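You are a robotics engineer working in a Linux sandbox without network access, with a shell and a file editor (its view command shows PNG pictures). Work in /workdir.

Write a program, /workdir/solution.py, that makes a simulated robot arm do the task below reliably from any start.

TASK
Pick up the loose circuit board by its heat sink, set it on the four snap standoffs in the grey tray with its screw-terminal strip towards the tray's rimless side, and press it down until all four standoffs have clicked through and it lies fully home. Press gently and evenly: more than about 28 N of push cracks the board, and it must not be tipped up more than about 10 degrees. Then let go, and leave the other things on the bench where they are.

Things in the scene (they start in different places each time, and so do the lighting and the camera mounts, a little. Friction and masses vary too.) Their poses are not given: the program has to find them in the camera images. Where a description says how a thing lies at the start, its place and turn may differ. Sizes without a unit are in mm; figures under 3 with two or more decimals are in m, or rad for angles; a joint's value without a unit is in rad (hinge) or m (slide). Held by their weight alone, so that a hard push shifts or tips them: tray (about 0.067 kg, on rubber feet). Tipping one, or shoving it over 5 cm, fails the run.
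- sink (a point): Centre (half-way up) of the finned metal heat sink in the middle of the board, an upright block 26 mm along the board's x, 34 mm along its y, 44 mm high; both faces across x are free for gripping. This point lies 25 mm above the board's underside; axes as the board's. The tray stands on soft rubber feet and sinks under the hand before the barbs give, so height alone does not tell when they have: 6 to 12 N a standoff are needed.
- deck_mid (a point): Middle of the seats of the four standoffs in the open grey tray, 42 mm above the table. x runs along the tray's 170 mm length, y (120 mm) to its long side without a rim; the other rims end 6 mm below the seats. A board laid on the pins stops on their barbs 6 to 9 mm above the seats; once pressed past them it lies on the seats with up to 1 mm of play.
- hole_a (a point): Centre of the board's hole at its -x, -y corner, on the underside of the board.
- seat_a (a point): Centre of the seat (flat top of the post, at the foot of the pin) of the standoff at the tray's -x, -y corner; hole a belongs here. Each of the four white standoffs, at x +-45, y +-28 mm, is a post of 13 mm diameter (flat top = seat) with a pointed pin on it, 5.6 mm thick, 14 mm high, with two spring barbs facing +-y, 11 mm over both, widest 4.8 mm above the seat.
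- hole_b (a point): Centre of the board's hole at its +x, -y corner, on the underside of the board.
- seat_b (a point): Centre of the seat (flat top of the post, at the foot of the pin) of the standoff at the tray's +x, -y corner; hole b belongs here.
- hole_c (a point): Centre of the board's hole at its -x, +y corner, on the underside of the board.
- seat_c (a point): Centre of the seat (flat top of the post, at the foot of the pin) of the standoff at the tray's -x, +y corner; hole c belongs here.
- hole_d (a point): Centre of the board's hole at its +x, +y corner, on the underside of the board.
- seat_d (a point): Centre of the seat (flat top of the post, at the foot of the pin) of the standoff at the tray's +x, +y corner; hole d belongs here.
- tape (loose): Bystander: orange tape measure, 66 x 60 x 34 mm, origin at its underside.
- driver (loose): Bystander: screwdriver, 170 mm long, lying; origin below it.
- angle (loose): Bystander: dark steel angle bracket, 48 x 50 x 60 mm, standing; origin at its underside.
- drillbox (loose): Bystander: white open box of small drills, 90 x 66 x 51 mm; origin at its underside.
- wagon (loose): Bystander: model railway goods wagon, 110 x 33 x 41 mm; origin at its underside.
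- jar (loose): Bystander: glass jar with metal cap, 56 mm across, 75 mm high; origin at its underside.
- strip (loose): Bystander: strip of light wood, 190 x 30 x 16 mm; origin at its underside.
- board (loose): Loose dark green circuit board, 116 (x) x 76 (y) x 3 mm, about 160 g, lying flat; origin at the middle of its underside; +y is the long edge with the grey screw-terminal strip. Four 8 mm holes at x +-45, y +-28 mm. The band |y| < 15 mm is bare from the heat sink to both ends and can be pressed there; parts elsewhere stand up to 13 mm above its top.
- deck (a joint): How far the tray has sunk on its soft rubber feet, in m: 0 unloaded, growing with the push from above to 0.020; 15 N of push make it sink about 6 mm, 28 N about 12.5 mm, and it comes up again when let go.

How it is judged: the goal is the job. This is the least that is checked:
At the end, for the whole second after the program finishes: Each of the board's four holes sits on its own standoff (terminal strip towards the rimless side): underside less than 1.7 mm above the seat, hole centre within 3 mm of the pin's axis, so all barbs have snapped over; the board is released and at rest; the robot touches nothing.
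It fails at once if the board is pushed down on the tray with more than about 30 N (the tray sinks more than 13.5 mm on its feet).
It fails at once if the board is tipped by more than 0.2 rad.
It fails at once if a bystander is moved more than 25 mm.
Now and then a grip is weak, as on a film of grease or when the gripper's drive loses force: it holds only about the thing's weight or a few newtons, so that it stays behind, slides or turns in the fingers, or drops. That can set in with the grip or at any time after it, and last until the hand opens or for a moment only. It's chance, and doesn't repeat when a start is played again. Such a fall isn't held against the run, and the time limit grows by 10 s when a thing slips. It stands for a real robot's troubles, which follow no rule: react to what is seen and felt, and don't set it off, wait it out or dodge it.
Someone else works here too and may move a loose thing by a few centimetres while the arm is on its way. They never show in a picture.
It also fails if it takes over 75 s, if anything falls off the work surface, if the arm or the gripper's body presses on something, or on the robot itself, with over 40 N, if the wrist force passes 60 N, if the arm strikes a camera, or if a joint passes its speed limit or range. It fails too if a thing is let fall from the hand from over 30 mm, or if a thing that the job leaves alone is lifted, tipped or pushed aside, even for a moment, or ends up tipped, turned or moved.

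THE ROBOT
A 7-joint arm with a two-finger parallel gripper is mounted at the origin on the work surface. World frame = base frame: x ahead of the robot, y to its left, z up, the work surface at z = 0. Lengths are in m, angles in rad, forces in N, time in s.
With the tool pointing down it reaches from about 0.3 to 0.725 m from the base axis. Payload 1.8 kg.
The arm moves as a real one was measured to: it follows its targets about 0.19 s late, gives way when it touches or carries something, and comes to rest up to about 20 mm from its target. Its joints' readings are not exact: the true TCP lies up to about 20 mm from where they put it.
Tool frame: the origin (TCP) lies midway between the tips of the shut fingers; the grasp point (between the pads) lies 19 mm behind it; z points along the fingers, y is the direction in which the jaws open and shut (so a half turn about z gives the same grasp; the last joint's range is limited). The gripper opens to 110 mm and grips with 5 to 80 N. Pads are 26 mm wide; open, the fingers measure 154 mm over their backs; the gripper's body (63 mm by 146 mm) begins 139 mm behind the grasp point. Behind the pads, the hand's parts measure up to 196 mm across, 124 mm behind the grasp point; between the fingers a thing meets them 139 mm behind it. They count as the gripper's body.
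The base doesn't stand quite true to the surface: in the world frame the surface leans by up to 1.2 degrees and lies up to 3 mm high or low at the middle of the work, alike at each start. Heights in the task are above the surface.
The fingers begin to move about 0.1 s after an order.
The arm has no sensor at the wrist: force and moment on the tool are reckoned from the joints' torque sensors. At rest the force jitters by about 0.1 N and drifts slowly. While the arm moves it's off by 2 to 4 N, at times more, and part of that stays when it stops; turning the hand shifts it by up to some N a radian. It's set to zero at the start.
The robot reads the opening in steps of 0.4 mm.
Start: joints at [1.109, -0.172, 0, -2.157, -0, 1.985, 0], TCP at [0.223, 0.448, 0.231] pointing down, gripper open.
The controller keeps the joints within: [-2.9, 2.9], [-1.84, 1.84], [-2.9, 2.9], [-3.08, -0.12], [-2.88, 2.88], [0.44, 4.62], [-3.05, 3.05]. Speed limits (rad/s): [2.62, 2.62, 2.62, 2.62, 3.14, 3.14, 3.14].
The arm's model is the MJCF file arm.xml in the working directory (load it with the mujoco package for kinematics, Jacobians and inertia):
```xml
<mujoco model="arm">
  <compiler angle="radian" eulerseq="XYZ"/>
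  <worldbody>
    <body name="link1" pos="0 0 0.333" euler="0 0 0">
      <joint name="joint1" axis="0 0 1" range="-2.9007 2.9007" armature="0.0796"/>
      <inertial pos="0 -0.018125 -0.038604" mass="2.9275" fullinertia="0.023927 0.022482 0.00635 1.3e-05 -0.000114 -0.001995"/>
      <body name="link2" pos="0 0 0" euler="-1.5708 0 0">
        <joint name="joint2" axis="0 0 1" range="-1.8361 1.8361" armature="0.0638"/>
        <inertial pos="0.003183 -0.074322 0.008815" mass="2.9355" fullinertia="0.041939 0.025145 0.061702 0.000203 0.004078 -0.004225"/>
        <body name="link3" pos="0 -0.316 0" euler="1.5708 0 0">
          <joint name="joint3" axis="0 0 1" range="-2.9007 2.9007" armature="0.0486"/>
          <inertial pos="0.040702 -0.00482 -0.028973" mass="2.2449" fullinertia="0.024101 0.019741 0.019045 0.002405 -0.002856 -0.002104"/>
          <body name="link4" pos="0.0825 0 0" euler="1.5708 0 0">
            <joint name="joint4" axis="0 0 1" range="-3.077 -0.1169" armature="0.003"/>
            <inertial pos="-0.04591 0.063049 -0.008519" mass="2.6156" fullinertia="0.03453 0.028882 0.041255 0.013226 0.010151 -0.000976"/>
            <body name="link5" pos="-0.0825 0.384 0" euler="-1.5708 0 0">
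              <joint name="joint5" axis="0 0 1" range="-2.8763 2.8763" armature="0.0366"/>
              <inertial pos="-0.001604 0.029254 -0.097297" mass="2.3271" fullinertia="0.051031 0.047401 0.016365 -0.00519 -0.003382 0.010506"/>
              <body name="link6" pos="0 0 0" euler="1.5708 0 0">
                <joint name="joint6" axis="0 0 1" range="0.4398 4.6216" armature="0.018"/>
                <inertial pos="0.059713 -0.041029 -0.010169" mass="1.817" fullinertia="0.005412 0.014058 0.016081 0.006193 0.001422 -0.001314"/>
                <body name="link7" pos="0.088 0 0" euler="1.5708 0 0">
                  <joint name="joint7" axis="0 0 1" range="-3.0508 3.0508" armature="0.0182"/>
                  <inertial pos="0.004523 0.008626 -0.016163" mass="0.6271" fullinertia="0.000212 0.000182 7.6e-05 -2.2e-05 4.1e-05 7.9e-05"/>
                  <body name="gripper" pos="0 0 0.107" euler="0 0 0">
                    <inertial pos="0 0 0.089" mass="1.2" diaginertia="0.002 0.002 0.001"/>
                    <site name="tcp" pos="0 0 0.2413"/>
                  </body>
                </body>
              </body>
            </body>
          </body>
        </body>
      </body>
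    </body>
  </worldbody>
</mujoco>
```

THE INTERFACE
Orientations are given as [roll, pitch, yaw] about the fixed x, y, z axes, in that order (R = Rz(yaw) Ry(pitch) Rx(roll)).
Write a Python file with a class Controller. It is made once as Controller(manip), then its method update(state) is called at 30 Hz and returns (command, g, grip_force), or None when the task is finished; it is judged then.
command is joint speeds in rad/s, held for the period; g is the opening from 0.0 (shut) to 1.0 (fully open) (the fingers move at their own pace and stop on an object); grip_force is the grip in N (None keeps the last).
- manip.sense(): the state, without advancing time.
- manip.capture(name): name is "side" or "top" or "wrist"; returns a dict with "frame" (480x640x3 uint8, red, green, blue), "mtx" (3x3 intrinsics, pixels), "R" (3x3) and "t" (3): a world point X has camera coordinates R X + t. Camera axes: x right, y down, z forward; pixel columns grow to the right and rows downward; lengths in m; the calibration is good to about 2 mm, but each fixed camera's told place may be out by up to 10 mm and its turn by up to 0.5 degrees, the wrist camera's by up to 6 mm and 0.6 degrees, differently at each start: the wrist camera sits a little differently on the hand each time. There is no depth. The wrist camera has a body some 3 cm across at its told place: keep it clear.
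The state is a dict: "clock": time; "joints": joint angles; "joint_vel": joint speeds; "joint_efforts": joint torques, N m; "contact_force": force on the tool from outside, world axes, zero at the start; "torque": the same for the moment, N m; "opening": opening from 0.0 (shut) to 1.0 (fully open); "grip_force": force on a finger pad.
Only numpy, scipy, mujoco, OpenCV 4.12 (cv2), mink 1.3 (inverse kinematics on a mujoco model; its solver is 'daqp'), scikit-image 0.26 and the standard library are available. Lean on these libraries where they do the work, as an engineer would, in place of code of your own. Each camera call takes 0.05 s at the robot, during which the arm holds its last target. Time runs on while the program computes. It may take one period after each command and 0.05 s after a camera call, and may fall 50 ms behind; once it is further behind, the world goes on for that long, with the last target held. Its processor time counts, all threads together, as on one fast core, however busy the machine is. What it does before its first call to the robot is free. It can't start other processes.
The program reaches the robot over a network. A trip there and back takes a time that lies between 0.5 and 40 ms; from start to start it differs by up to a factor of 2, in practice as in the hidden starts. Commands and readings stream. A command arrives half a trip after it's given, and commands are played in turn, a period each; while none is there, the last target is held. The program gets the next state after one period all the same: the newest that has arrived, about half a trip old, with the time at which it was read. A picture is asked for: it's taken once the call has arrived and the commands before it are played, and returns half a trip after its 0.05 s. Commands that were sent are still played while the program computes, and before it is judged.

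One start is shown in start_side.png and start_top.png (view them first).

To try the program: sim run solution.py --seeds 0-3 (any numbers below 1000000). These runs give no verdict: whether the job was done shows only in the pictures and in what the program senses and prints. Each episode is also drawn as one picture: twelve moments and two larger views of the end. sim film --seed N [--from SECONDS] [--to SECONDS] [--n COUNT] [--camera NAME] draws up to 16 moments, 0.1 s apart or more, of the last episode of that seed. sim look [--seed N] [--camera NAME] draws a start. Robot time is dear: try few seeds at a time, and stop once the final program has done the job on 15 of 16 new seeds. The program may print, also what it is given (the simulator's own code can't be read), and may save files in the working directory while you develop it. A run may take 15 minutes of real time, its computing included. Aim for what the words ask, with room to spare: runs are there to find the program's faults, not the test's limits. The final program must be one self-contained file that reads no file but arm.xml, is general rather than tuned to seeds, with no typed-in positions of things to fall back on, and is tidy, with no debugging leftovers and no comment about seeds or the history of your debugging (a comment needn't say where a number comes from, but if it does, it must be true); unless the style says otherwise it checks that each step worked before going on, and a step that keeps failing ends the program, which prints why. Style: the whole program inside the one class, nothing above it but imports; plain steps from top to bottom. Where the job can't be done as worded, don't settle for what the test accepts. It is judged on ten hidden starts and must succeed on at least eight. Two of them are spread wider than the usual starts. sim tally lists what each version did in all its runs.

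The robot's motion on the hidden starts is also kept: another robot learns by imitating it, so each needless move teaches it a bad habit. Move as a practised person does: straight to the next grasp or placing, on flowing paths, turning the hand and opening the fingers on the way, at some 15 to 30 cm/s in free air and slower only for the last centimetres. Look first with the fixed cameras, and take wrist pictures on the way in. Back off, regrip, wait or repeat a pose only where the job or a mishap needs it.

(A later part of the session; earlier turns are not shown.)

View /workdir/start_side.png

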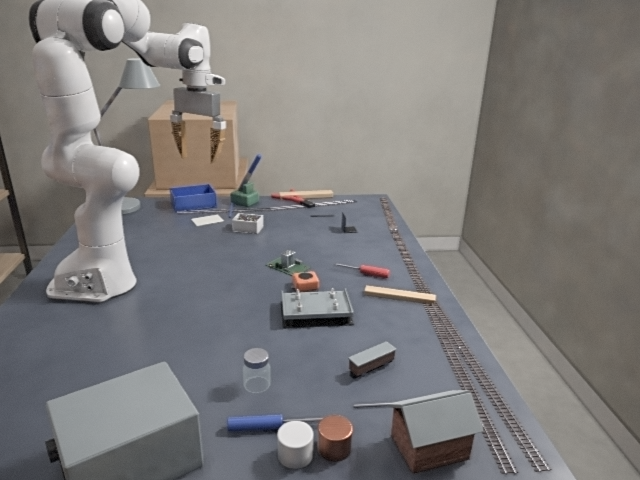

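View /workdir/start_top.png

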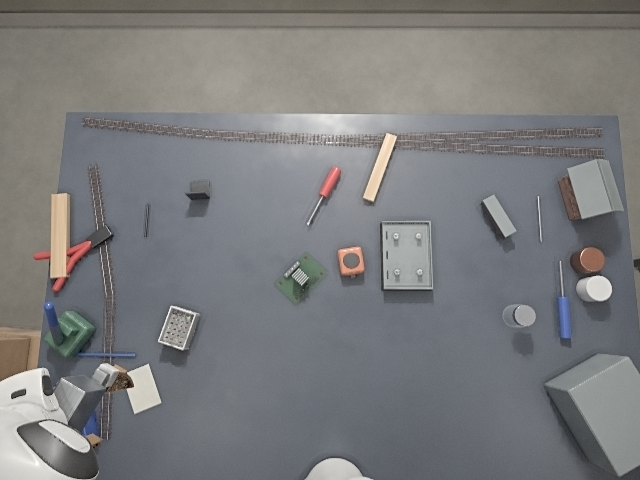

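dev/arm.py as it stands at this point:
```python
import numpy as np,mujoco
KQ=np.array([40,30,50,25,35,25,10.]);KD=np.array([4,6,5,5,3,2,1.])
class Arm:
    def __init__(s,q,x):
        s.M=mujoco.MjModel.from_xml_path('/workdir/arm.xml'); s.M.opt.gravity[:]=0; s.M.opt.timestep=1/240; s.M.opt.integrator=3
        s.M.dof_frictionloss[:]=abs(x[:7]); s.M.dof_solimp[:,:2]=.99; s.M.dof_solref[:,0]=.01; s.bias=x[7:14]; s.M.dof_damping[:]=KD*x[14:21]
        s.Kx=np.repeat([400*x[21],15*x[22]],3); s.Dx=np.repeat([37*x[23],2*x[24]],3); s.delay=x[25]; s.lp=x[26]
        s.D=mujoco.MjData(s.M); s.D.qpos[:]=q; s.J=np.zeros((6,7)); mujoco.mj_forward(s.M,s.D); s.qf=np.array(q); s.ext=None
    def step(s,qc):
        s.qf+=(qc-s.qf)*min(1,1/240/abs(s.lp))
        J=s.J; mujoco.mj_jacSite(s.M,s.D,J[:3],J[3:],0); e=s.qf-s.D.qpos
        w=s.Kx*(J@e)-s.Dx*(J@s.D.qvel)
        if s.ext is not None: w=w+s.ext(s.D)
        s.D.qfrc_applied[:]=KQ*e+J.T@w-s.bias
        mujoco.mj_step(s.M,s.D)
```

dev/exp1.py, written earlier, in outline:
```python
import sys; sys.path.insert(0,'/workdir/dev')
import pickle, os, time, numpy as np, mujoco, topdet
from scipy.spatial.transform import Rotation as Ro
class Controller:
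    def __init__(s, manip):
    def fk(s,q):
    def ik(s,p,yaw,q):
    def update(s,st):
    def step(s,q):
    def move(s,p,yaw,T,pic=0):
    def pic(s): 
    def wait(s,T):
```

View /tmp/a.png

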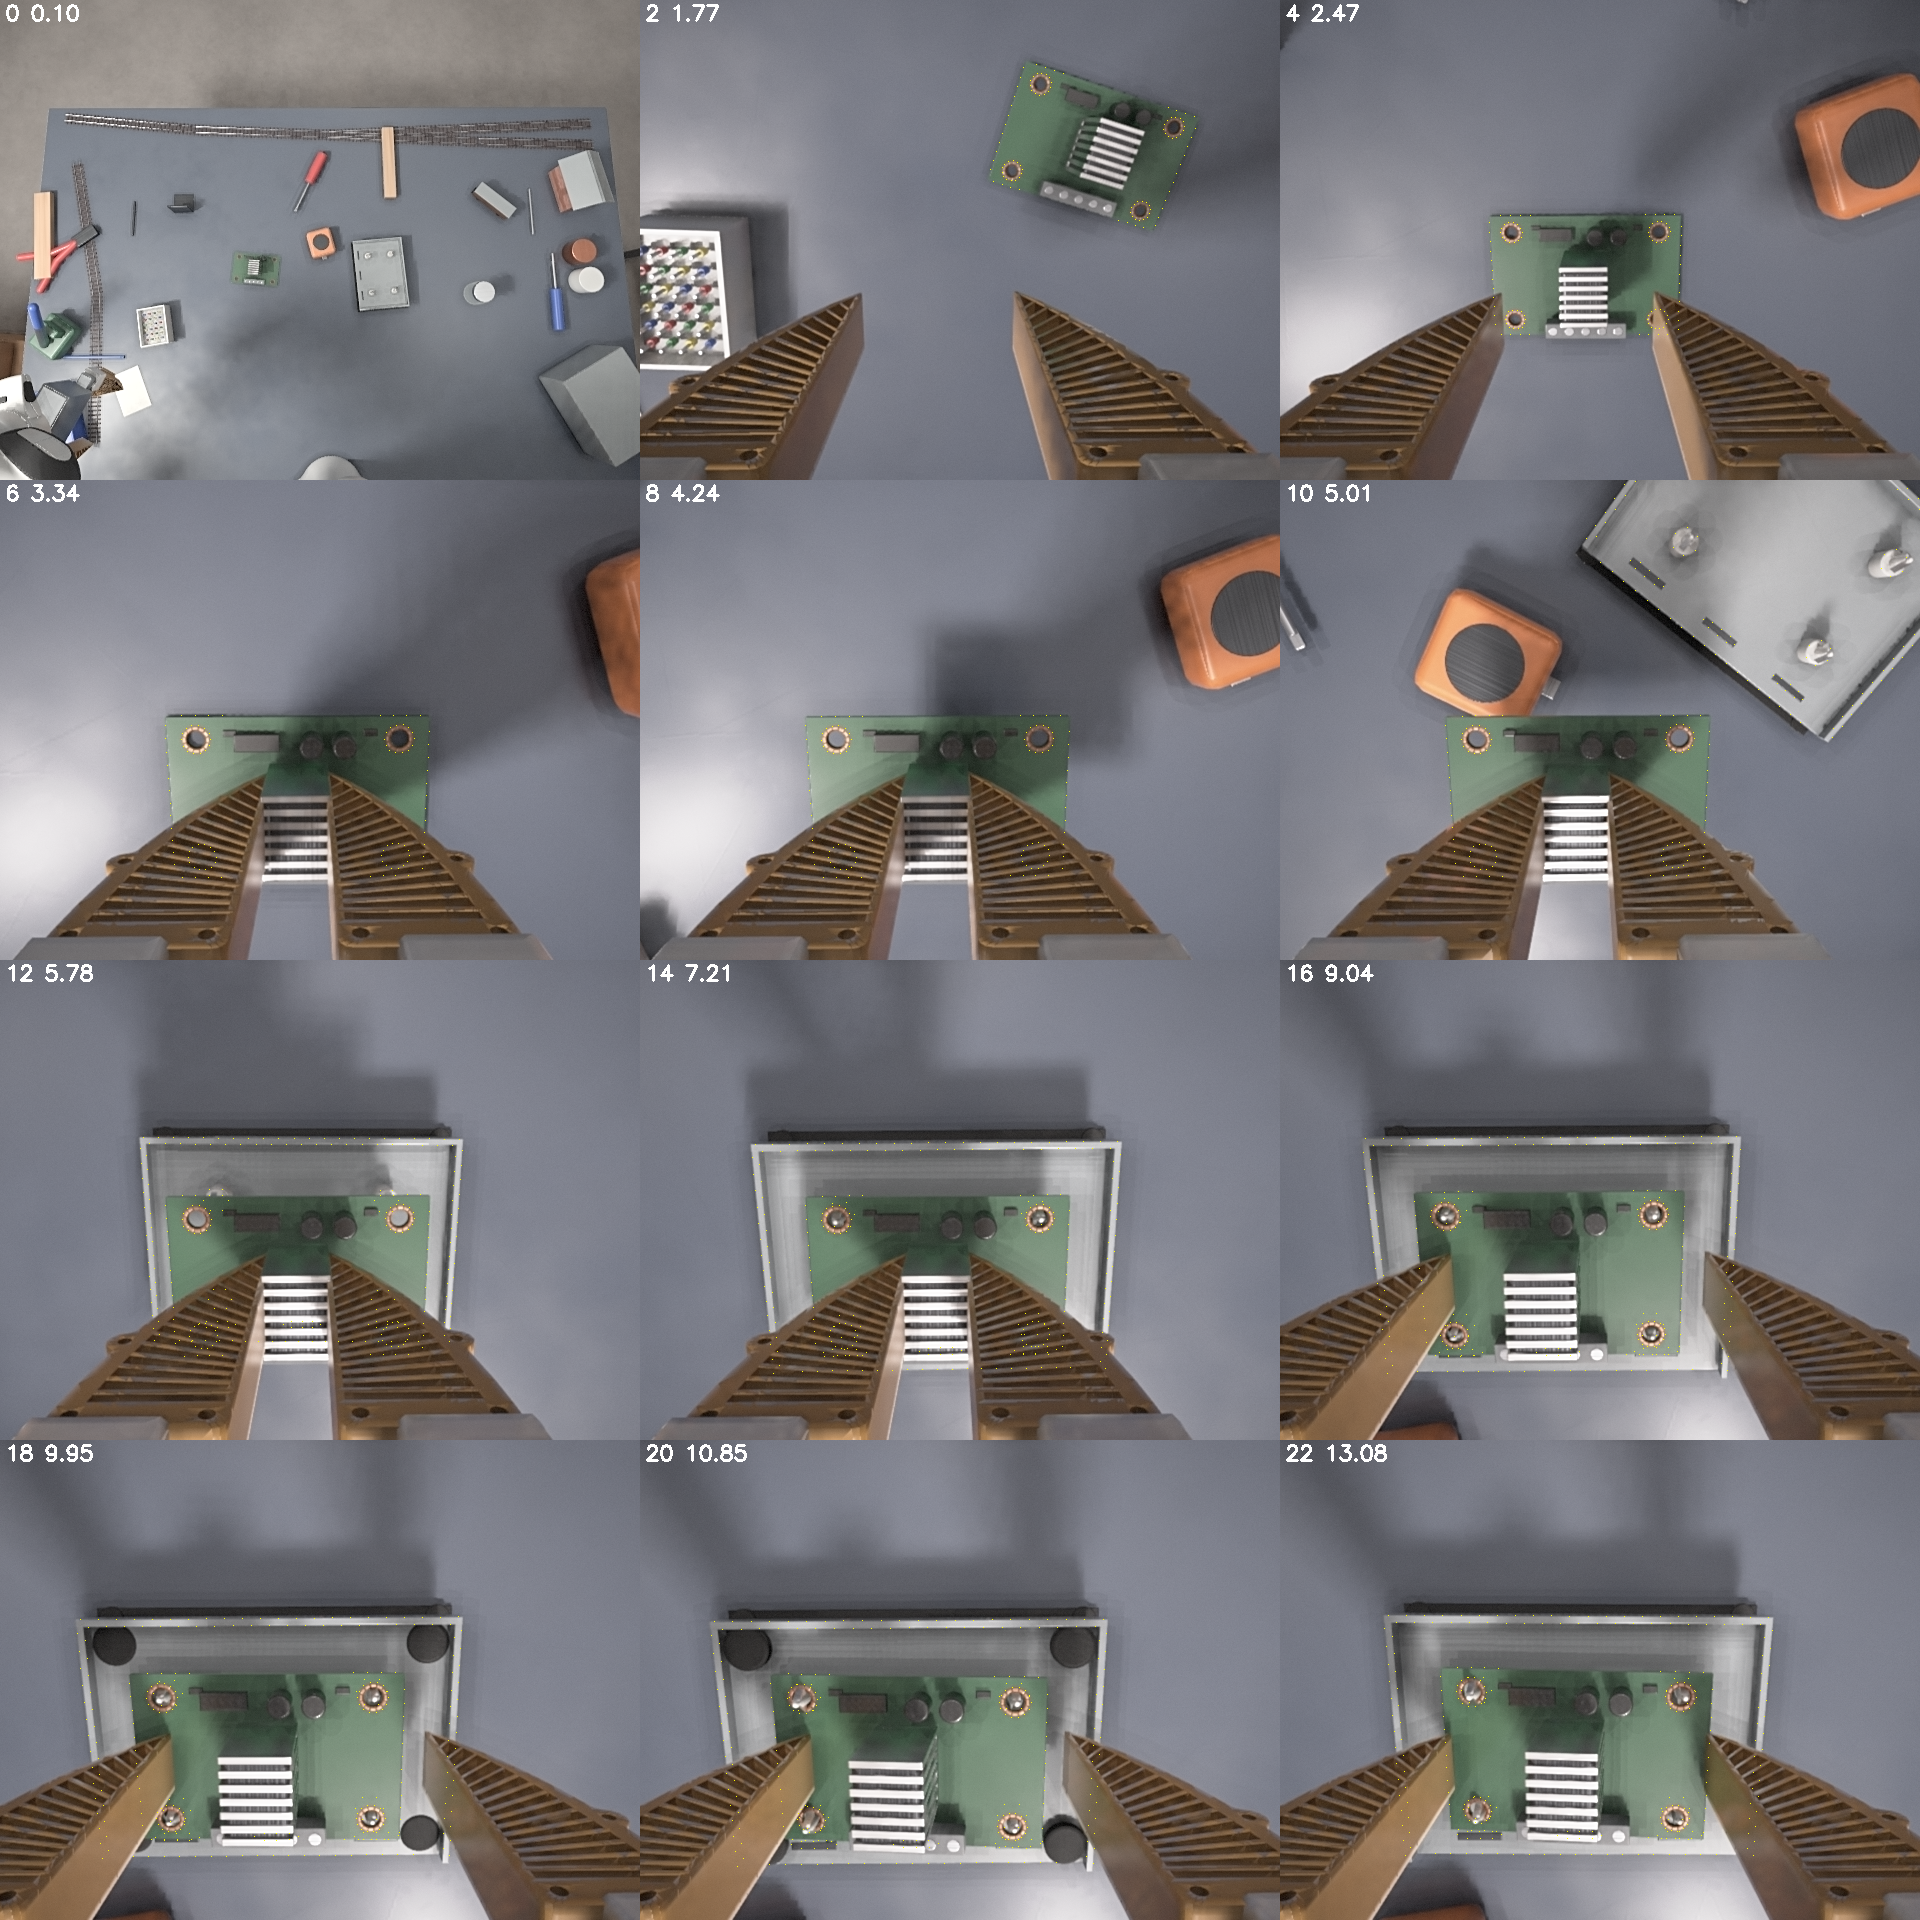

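```bash
cd /workdir; cat > dev/id4.py <<'E'
import pickle,glob,numpy as np,sys
sys.path.insert(0,'dev'); from arm import *
from scipy.optimize import least_squares
from multiprocessing import Pool
np.set_printoptions(precision=3,suppress=True,linewidth=200)
def go(f):
    L=pickle.load(open(f,'rb'))[0]; L=[l for l in L if l['step'] and 'press_home' not in l['step'] and 'set_down' not in l['step']]
    t=np.array([l['st']['clock'] for l in L]);q=np.array([l['st']['joints'] for l in L]);v=np.array([l['st']['joint_vel'] for l in L]);Q=q[0]+np.cumsum([l['cmd'] for l in L],0)/30
    t[0]=t[1]-1/30
    T=np.c_[t+1e-4,t+1/30-2e-4].ravel(); QQ=np.stack([np.r_[q[:1],Q[:-1]],Q],1).reshape(-1,7)
    ts=np.arange(0,t[-1],1/240); tg=[l['st']['clock'] for l in L if 'carry' in l['step']][0]+.3
    x0=np.r_[.7,1,.55,.75,.7,.85,.3,-.3,-1,.4,1,0,.1,0,np.ones(11),.06,.01,np.zeros(7),1.6]
    def res(x):
        a=Arm(q[0],x); a.M.dof_armature[:]+=abs(x[27:34]); c=np.stack([np.interp(ts-x[25],T,QQ[:,j]) for j in range(7)],1); o=[]
        for ti,ci in zip(ts,c):
            if ti>tg: a.ext=lambda D:np.array([0,0,-x[34],0,0,0])
            o.append(np.r_[a.D.qpos,a.D.qvel*.1]); a.step(ci)
        o=np.array(o); return np.r_[(np.stack([np.interp(t,ts,o[:,j]) for j in range(14)],1)-np.c_[q,v*.1]).ravel(),(x-x0)*.008]
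    r=least_squares(lambda y:res(y-1),x0+1.001,diff_step=.003,max_nfev=25); x=r.x-1
    print(f,x,r.fun[:-35].reshape(-1,14).std(0)*1e3); return x
with Pool(4) as p: np.save('data/armfit2.npy',p.map(go,sorted(glob.glob('data/run_*'))))
E
OMP_NUM_THREADS=1 python dev/id4.py 2>&1 | grep -v -e WARN -e '^$'; python - <<'E'
import pickle,numpy as np
for k in('187_-122','-65_253'):
  L=pickle.load(open(f'data/run_{k}.pkl','rb'))[0]
  print([(round(float(l['st']['contact_force'][2]),1),round(2*l['st']['grip_force'],1)) for l in L if l['push']>0][::3])
E
```

```text
data/run_187_-122.pkl [ 0.75   0.976  0.434  0.849  0.85   0.854  0.482  0.083 -1.135  0.892  0.899  0.13  -0.004 -0.12   1.27   1.09   2.319  0.819  1.968  1.157  1.311  0.748  1.34   0.914  1.518  0.058  0.01  -0.
 -0.014  0.115 -0.002 -0.002  0.028  0.047  0.739] [2.889 2.392 3.041 2.869 4.571 2.86  3.898 2.737 1.561 1.743 1.182 3.57  2.835 3.596]
data/run_-65_253.pkl [ 0.883  0.974  0.983  0.744  1.013  0.715  0.539 -0.024 -0.973  0.763  1.017 -0.176  0.309 -0.032  1.24   0.93   2.04   0.844  1.885  1.213  0.945  0.827  1.053  1.002  1.31   0.054  0.019 -0.
 -0.001 -0.063 -0.001 -0.077  0.022 -0.001  2.157] [3.261 2.82  2.722 2.841 2.361 2.324 1.708 1.691 1.421 1.559 1.051 1.975 2.634 1.926]
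[(-0.4, 0.0), (-0.6, 0.0), (0.2, 0.0), (0.0, 0.0), (2.8, 4.9), (4.4, 5.5), (5.0, 5.9), (6.9, 7.2), (11.2, 9.8), (10.8, 10.9), (12.3, 11.5), (12.8, 12.8), (10.3, 9.4), (14.5, 15.6), (15.9, 15.8), (16.9, 16.5), (20.6, 19.2), (19.9, 20.5), (20.5, 20.9), (21.3, 22.3), (23.3, 24.5), (24.1, 25.0), (23.2, 24.9), (20.9, 21.0), (11.1, 12.4), (-2.2, 3.1), (-1.3, 2.8), (0.2, 1.4), (1.5, 2.2), (1.8, 2.0), (4.1, 4.5), (5.4, 5.5), (6.6, 6.3), (8.1, 9.2), (8.9, 10.0), (10.4, 11.1), (12.5, 12.7), (15.8, 15.3), (16.9, 15.9), (18.1, 17.3), (18.9, 19.2), (20.9, 21.4), (21.2, 22.0), (21.9, 22.3), (22.8, 22.9), (22.8, 23.5), (21.1, 23.0), (14.7, 19.6)]
[(1.2, 0.0), (0.8, 0.0), (0.7, 0.0), (1.0, 1.6), (3.9, 4.7), (5.0, 5.4), (5.9, 6.0), (7.6, 7.7), (9.5, 10.3), (9.9, 11.2), (10.9, 11.7), (12.9, 13.3), (13.3, 10.6), (17.2, 16.9), (18.0, 16.8), (19.3, 17.3), (21.3, 19.0), (23.5, 21.0), (23.4, 21.0), (18.9, 18.6), (11.9, 11.7), (3.9, 8.0), (4.1, 8.0), (3.7, 8.4), (6.5, 9.3), (7.7, 11.2), (8.1, 12.3), (9.6, 15.2), (11.1, 17.9), (14.2, 21.3), (15.8, 21.6), (17.3, 23.3), (20.9, 34.1), (21.0, 33.6), (21.2, 33.7), (22.4, 33.8), (24.3, 34.3), (26.0, 35.7), (26.6, 37.4), (27.5, 37.6), (29.2, 37.9), (29.0, 40.0), (23.3, 39.6), (17.0, 36.7)]
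```

```bash
cd /workdir; cat > dev/tune2.py <<'E'
import numpy as np,sys,mujoco
sys.path.insert(0,'dev'); from arm import *; import exp1
from multiprocessing import Pool
mujoco.set_mju_user_warning(lambda s:None)
np.set_printoptions(precision=3,suppress=True,linewidth=200)
C=exp1.Controller(None); X=np.load('data/armfit2.npy')
FR=np.array([.78,.97,.6,.78,.85,.82,.42]); B=np.array([-.1,-1,.6,.95,0,.15,0]); KD2=np.array([5,6,9,4.5,5.5,2.4,1.15])
def mj(t,T):
    r=min(.6,T/2); t=np.array([t,t-T+r]); u=np.clip(t/r,0,1); w=r*(u**3-u**4/2)+np.maximum(t-r,0); return (w[0]-w[1])/(T-r)
def scen(seed):
    r=np.random.default_rng(seed); p=np.r_[r.uniform(.42,.62),r.uniform(-.3,.3),.01,r.uniform(-1.5,1.5)]
    mv=[(0,.95,np.r_[0,0,.085,0]),(.5,1.8,np.r_[r.uniform(-.1,.1),-np.sign(p[1])*.3,0,r.uniform(-1,1)]),(1.5,.8,np.r_[r.normal(0,.007,2),0,.02]),(2,.7,np.r_[0,0,-.025,0]),(2.2,.4,np.r_[r.normal(0,.0015,2),0,0]),(2.9,.6,np.r_[0,0,-.012,0]),(4.2,.6,np.r_[.012,.003,0,0])]
    ts=np.arange(0,5.8,1/60); q=np.array([p[1]*2,.2,0,-2.2,0,2.4,0]); Q=[];KK=[];DD=[];JJ=[];MM=[]
    q=C.ik(p[:3],p[3],C.ik(p[:3],p[3],q))
    for t in ts:
        x=p+sum(d*mj(t-a,T) for a,T,d in mv); q=C.ik(x[:3],x[3],q); Q.append(q); J=C.fk(q)[2]; JJ.append(J); mujoco.mj_forward(C.M,C.D); M=np.zeros((7,7)); mujoco.mj_fullM(C.M,C.D,M); MM.append(M)
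        KK.append(np.linalg.inv(np.diag(KQ)+J.T@(np.repeat([320,15],3)[:,None]*J))); DD.append(np.diag(KD2)+J.T@(np.repeat([35,2.5],3)[:,None]*J))
    x=X[seed%2].copy(); x[:7]=FR*r.uniform(.7,1.3,7); x[25]=.057+[0,.005,.01,.025][seed//2%4]; x[7:14]=B+r.normal(0,.2,7)*[1,1,1,1,.5,.5,.3]; x[14:21]*=r.uniform(.8,1.1)
    return ts,np.array(Q),KK,DD,JJ,MM,x
S=[scen(i) for i in range(8)]
def run(P,sc,verb=0):
    kp,ki,ff,v0,kf,dl,fv,sm,kd,cl,kx,fa,lead,dd=P; ts,Q,KK,DD,JJ,MM,x=sc; a=Arm(Q[0],x); qc=Q[0]+KK[0]@x[7:14]; I=B.copy(); buf=[qc]*int(x[25]*240); a.qf=qc.copy(); i=0;n=0; E=[];V=[];fr=np.zeros(7);A=[]
    dQ=np.gradient(Q,axis=0)*60; ddQ=np.gradient(dQ,axis=0)*60
    while i<len(ts)-5:
        pic=n%9==8 and .4<ts[i]<3
        v=dQ[i]; k=max(i-dl*60,0); ex=Q[int(k)]+(k%1)*(Q[int(k)+1]-Q[int(k)]); err=ex-a.D.qpos; ve=dQ[int(k)]-a.D.qvel; J=JJ[i]; w=err+kd*ve
        if not abs(err).max()<.3: return np.full(6,1e3)
        I=I+ki*np.linalg.solve(KK[i],np.clip(w,-cl,cl))/30
        fr+=sm*(FR*ff*np.tanh((v+kf*w)/v0)-fr)
        tg=Q[i]+KK[i]@(fv*DD[i]@v+fr+I+J[:3].T@(kx*J[:3]@w)+fa*MM[i]@ddQ[i]+dd*MM[i]@ve)+kp*w+pic*lead*v
        E.append(np.r_[ts[i],J@err,J[:3]@ve]); V.append(J[:3]@(tg-qc)*30)
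        for j in range(8): buf.append(qc+(tg-qc)*(j+1)/8); a.step(buf.pop(0))
        qc=tg;i+=2;n+=1
        if pic:
            for j in range(12): buf.append(qc); a.step(buf.pop(0))
            i+=3
    E=np.array(E);V=np.array(V); m=E[:,0]>2.6; e=np.linalg.norm(E[:,1:4],axis=1)*1e3; r=np.linalg.norm(E[:,4:7],axis=1)*1e3
    if verb: print(e[::5].round(1),r[m].max())
    return np.sqrt((e[m]**2).mean()),e[m].max(),e.max(),np.sqrt((r[m]**2).mean()),np.sqrt((np.diff(V,axis=0)[E[1:,0]>3.3]**2).mean())*1e3,np.sqrt((E[:,7:]**2).sum(1).mean())*1e3
def cost(P):
    r=np.mean([run(P,s) for s in S],0); return r@[1.5,.5,.05,.08,.02,.25],r
if __name__=='__main__':
  print(cost([.9,.9,.85,.02,4.6,.185,.5,.75,.075,.006,250,0,0,0]))
  mu=np.log([.5,1,.85,.02,4.6,.185,.5,.75,.07,.006,120,.4,.025,1]); sd=np.array([.5,.5,.15,.4,.4,.15,.3,.2,.5,.5,.7,.6,.4,.8]); rg=np.random.default_rng(0)
  with Pool(4) as p:
    for it in range(22):
        Z=mu+sd*rg.normal(size=(80,14)); Z[:,7]=np.minimum(Z[:,7],0); R=p.map(cost,np.exp(Z)); o=np.argsort([r[0] for r in R])[:14]; sd=.6*sd+.4*np.sqrt(((Z[o]-mu)**2).mean(0)); mu=Z[o].mean(0)
        if it%3==0: print(np.exp(mu),R[o[0]])
  for s in S: run(np.exp(mu),s,1)
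E
time OMP_NUM_THREADS=1 python dev/tune2.py 2>&1 | tail -20
```

```text
(np.float64(7.994695958211688), array([ 1.129,  2.985,  4.476,  2.607, 12.141, 16.533]))
[ 0.534  0.765  0.898  0.021  5.078  0.184  0.538  0.755  0.058  0.006 79.673  0.329  0.021  0.779] (np.float64(5.057237153383515), array([0.93 , 1.882, 3.649, 2.512, 7.508, 8.754]))
[ 0.433  0.507  1.082  0.02   4.612  0.177  0.49   0.848  0.057  0.006 78.503  0.321  0.02   0.892] (np.float64(4.758768670613399), array([0.925, 1.655, 3.55 , 2.649, 7.069, 8.054]))
[ 0.332  0.43   1.101  0.017  5.06   0.171  0.528  0.858  0.066  0.006 78.811  0.396  0.022  0.744] (np.float64(4.558582068956481), array([ 0.911,  1.441,  3.617,  2.205, 11.581,  7.529]))
[ 0.33   0.398  1.061  0.016  4.9    0.161  0.633  0.775  0.085  0.005 73.48   0.54   0.021  0.795] (np.float64(4.048274316381748), array([ 0.717,  1.391,  3.431,  1.637, 11.864,  6.949]))
[ 0.37   0.478  1.068  0.014  5.7    0.155  0.658  0.763  0.08   0.005 79.405  0.573  0.02   1.251] (np.float64(3.8724159107972533), array([ 0.714,  1.269,  3.233,  1.525, 10.97 ,  6.655]))
[ 0.379  0.406  1.063  0.013  5.406  0.146  0.708  0.74   0.078  0.005 84.225  0.677  0.02   2.17 ] (np.float64(3.805365311963453), array([ 0.589,  1.188,  3.016,  1.152, 16.118,  7.049]))
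[ 0.328  0.608  1.063  0.01   5.547  0.142  0.727  0.708  0.075  0.004 68.407  0.709  0.02   1.668] (np.float64(3.634899980193442), array([ 0.546,  1.192,  2.594,  1.173, 12.255,  7.003]))
[ 0.287  0.711  1.063  0.01   6.307  0.14   0.736  0.712  0.068  0.005 51.363  0.735  0.021  1.794] (np.float64(3.579621645942236), array([ 0.556,  1.168,  2.644,  1.205, 12.995,  6.69 ]))
[0.  0.  0.8 0.8 0.9 1.1 1.9 0.9 2.1 1.8 1.1 0.5 1.1 0.5 1.2 0.4 0.4 0.3 0.5 0.9 0.3 0.3 0.2 0.2 0.2 0.5 0.7 1.  0.6 0.6 0.6 0.5 0.5] 2.6645595423426705
[0.  0.  0.8 0.7 2.  2.5 2.8 1.7 2.9 2.6 1.6 1.  0.8 0.9 0.8 0.8 0.6 0.6 0.4 0.9 0.3 0.4 0.4 0.4 0.4 0.5 1.2 0.5 0.3 0.3 0.3 0.3 0.3] 3.4634925165964123
[0.  0.  0.8 1.1 1.2 0.6 1.4 1.2 1.5 1.1 0.6 1.3 0.7 1.  0.4 0.7 0.7 0.2 0.2 0.4 0.2 0.1 0.1 0.1 0.1 0.6 0.4 0.2 0.3 0.3 0.3 0.3 0.3] 1.4826827513559813
[0.  0.  1.3 1.6 0.2 1.2 2.7 1.9 2.9 2.3 1.8 1.1 1.6 0.8 0.9 1.  0.9 0.7 0.7 0.9 0.7 0.7 0.6 0.6 0.6 0.7 0.4 0.6 0.6 0.6 0.6 0.6 0.6] 1.9644092511840092
[0.  0.  0.6 0.7 1.2 1.1 1.5 1.4 0.8 0.3 1.1 1.2 0.7 1.  2.2 0.8 0.7 0.8 1.3 1.3 0.6 0.6 0.5 0.5 0.5 0.6 0.5 0.5 0.6 0.5 0.5 0.4 0.4] 4.297731569820927
[0.  0.  0.4 1.1 1.7 0.7 1.4 0.7 2.2 1.5 1.1 0.2 0.9 0.4 0.8 0.7 0.6 0.6 0.8 0.7 0.4 0.4 0.3 0.3 0.3 0.4 0.6 0.8 0.7 0.7 0.7 0.7 0.7] 1.792921768973508
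[0.  0.  0.8 0.8 1.3 1.  2.9 3.5 1.  1.9 1.8 1.4 1.8 1.4 1.6 0.8 0.3 0.7 0.9 0.7 0.4 0.3 0.3 0.2 0.2 0.5 0.7 0.6 0.5 0.6 0.5 0.5 0.5] 1.7876561605466685
[0.  0.  0.4 1.  1.7 1.5 1.8 1.9 1.1 1.  0.9 1.  0.7 0.5 0.5 1.  0.7 0.5 0.6 0.5 0.6 0.5 0.5 0.5 0.5 0.1 0.5 0.8 0.4 0.4 0.3 0.3 0.3] 4.730722459267141

real	2m7.049s
user	8m13.752s
sys	0m1.337s
```

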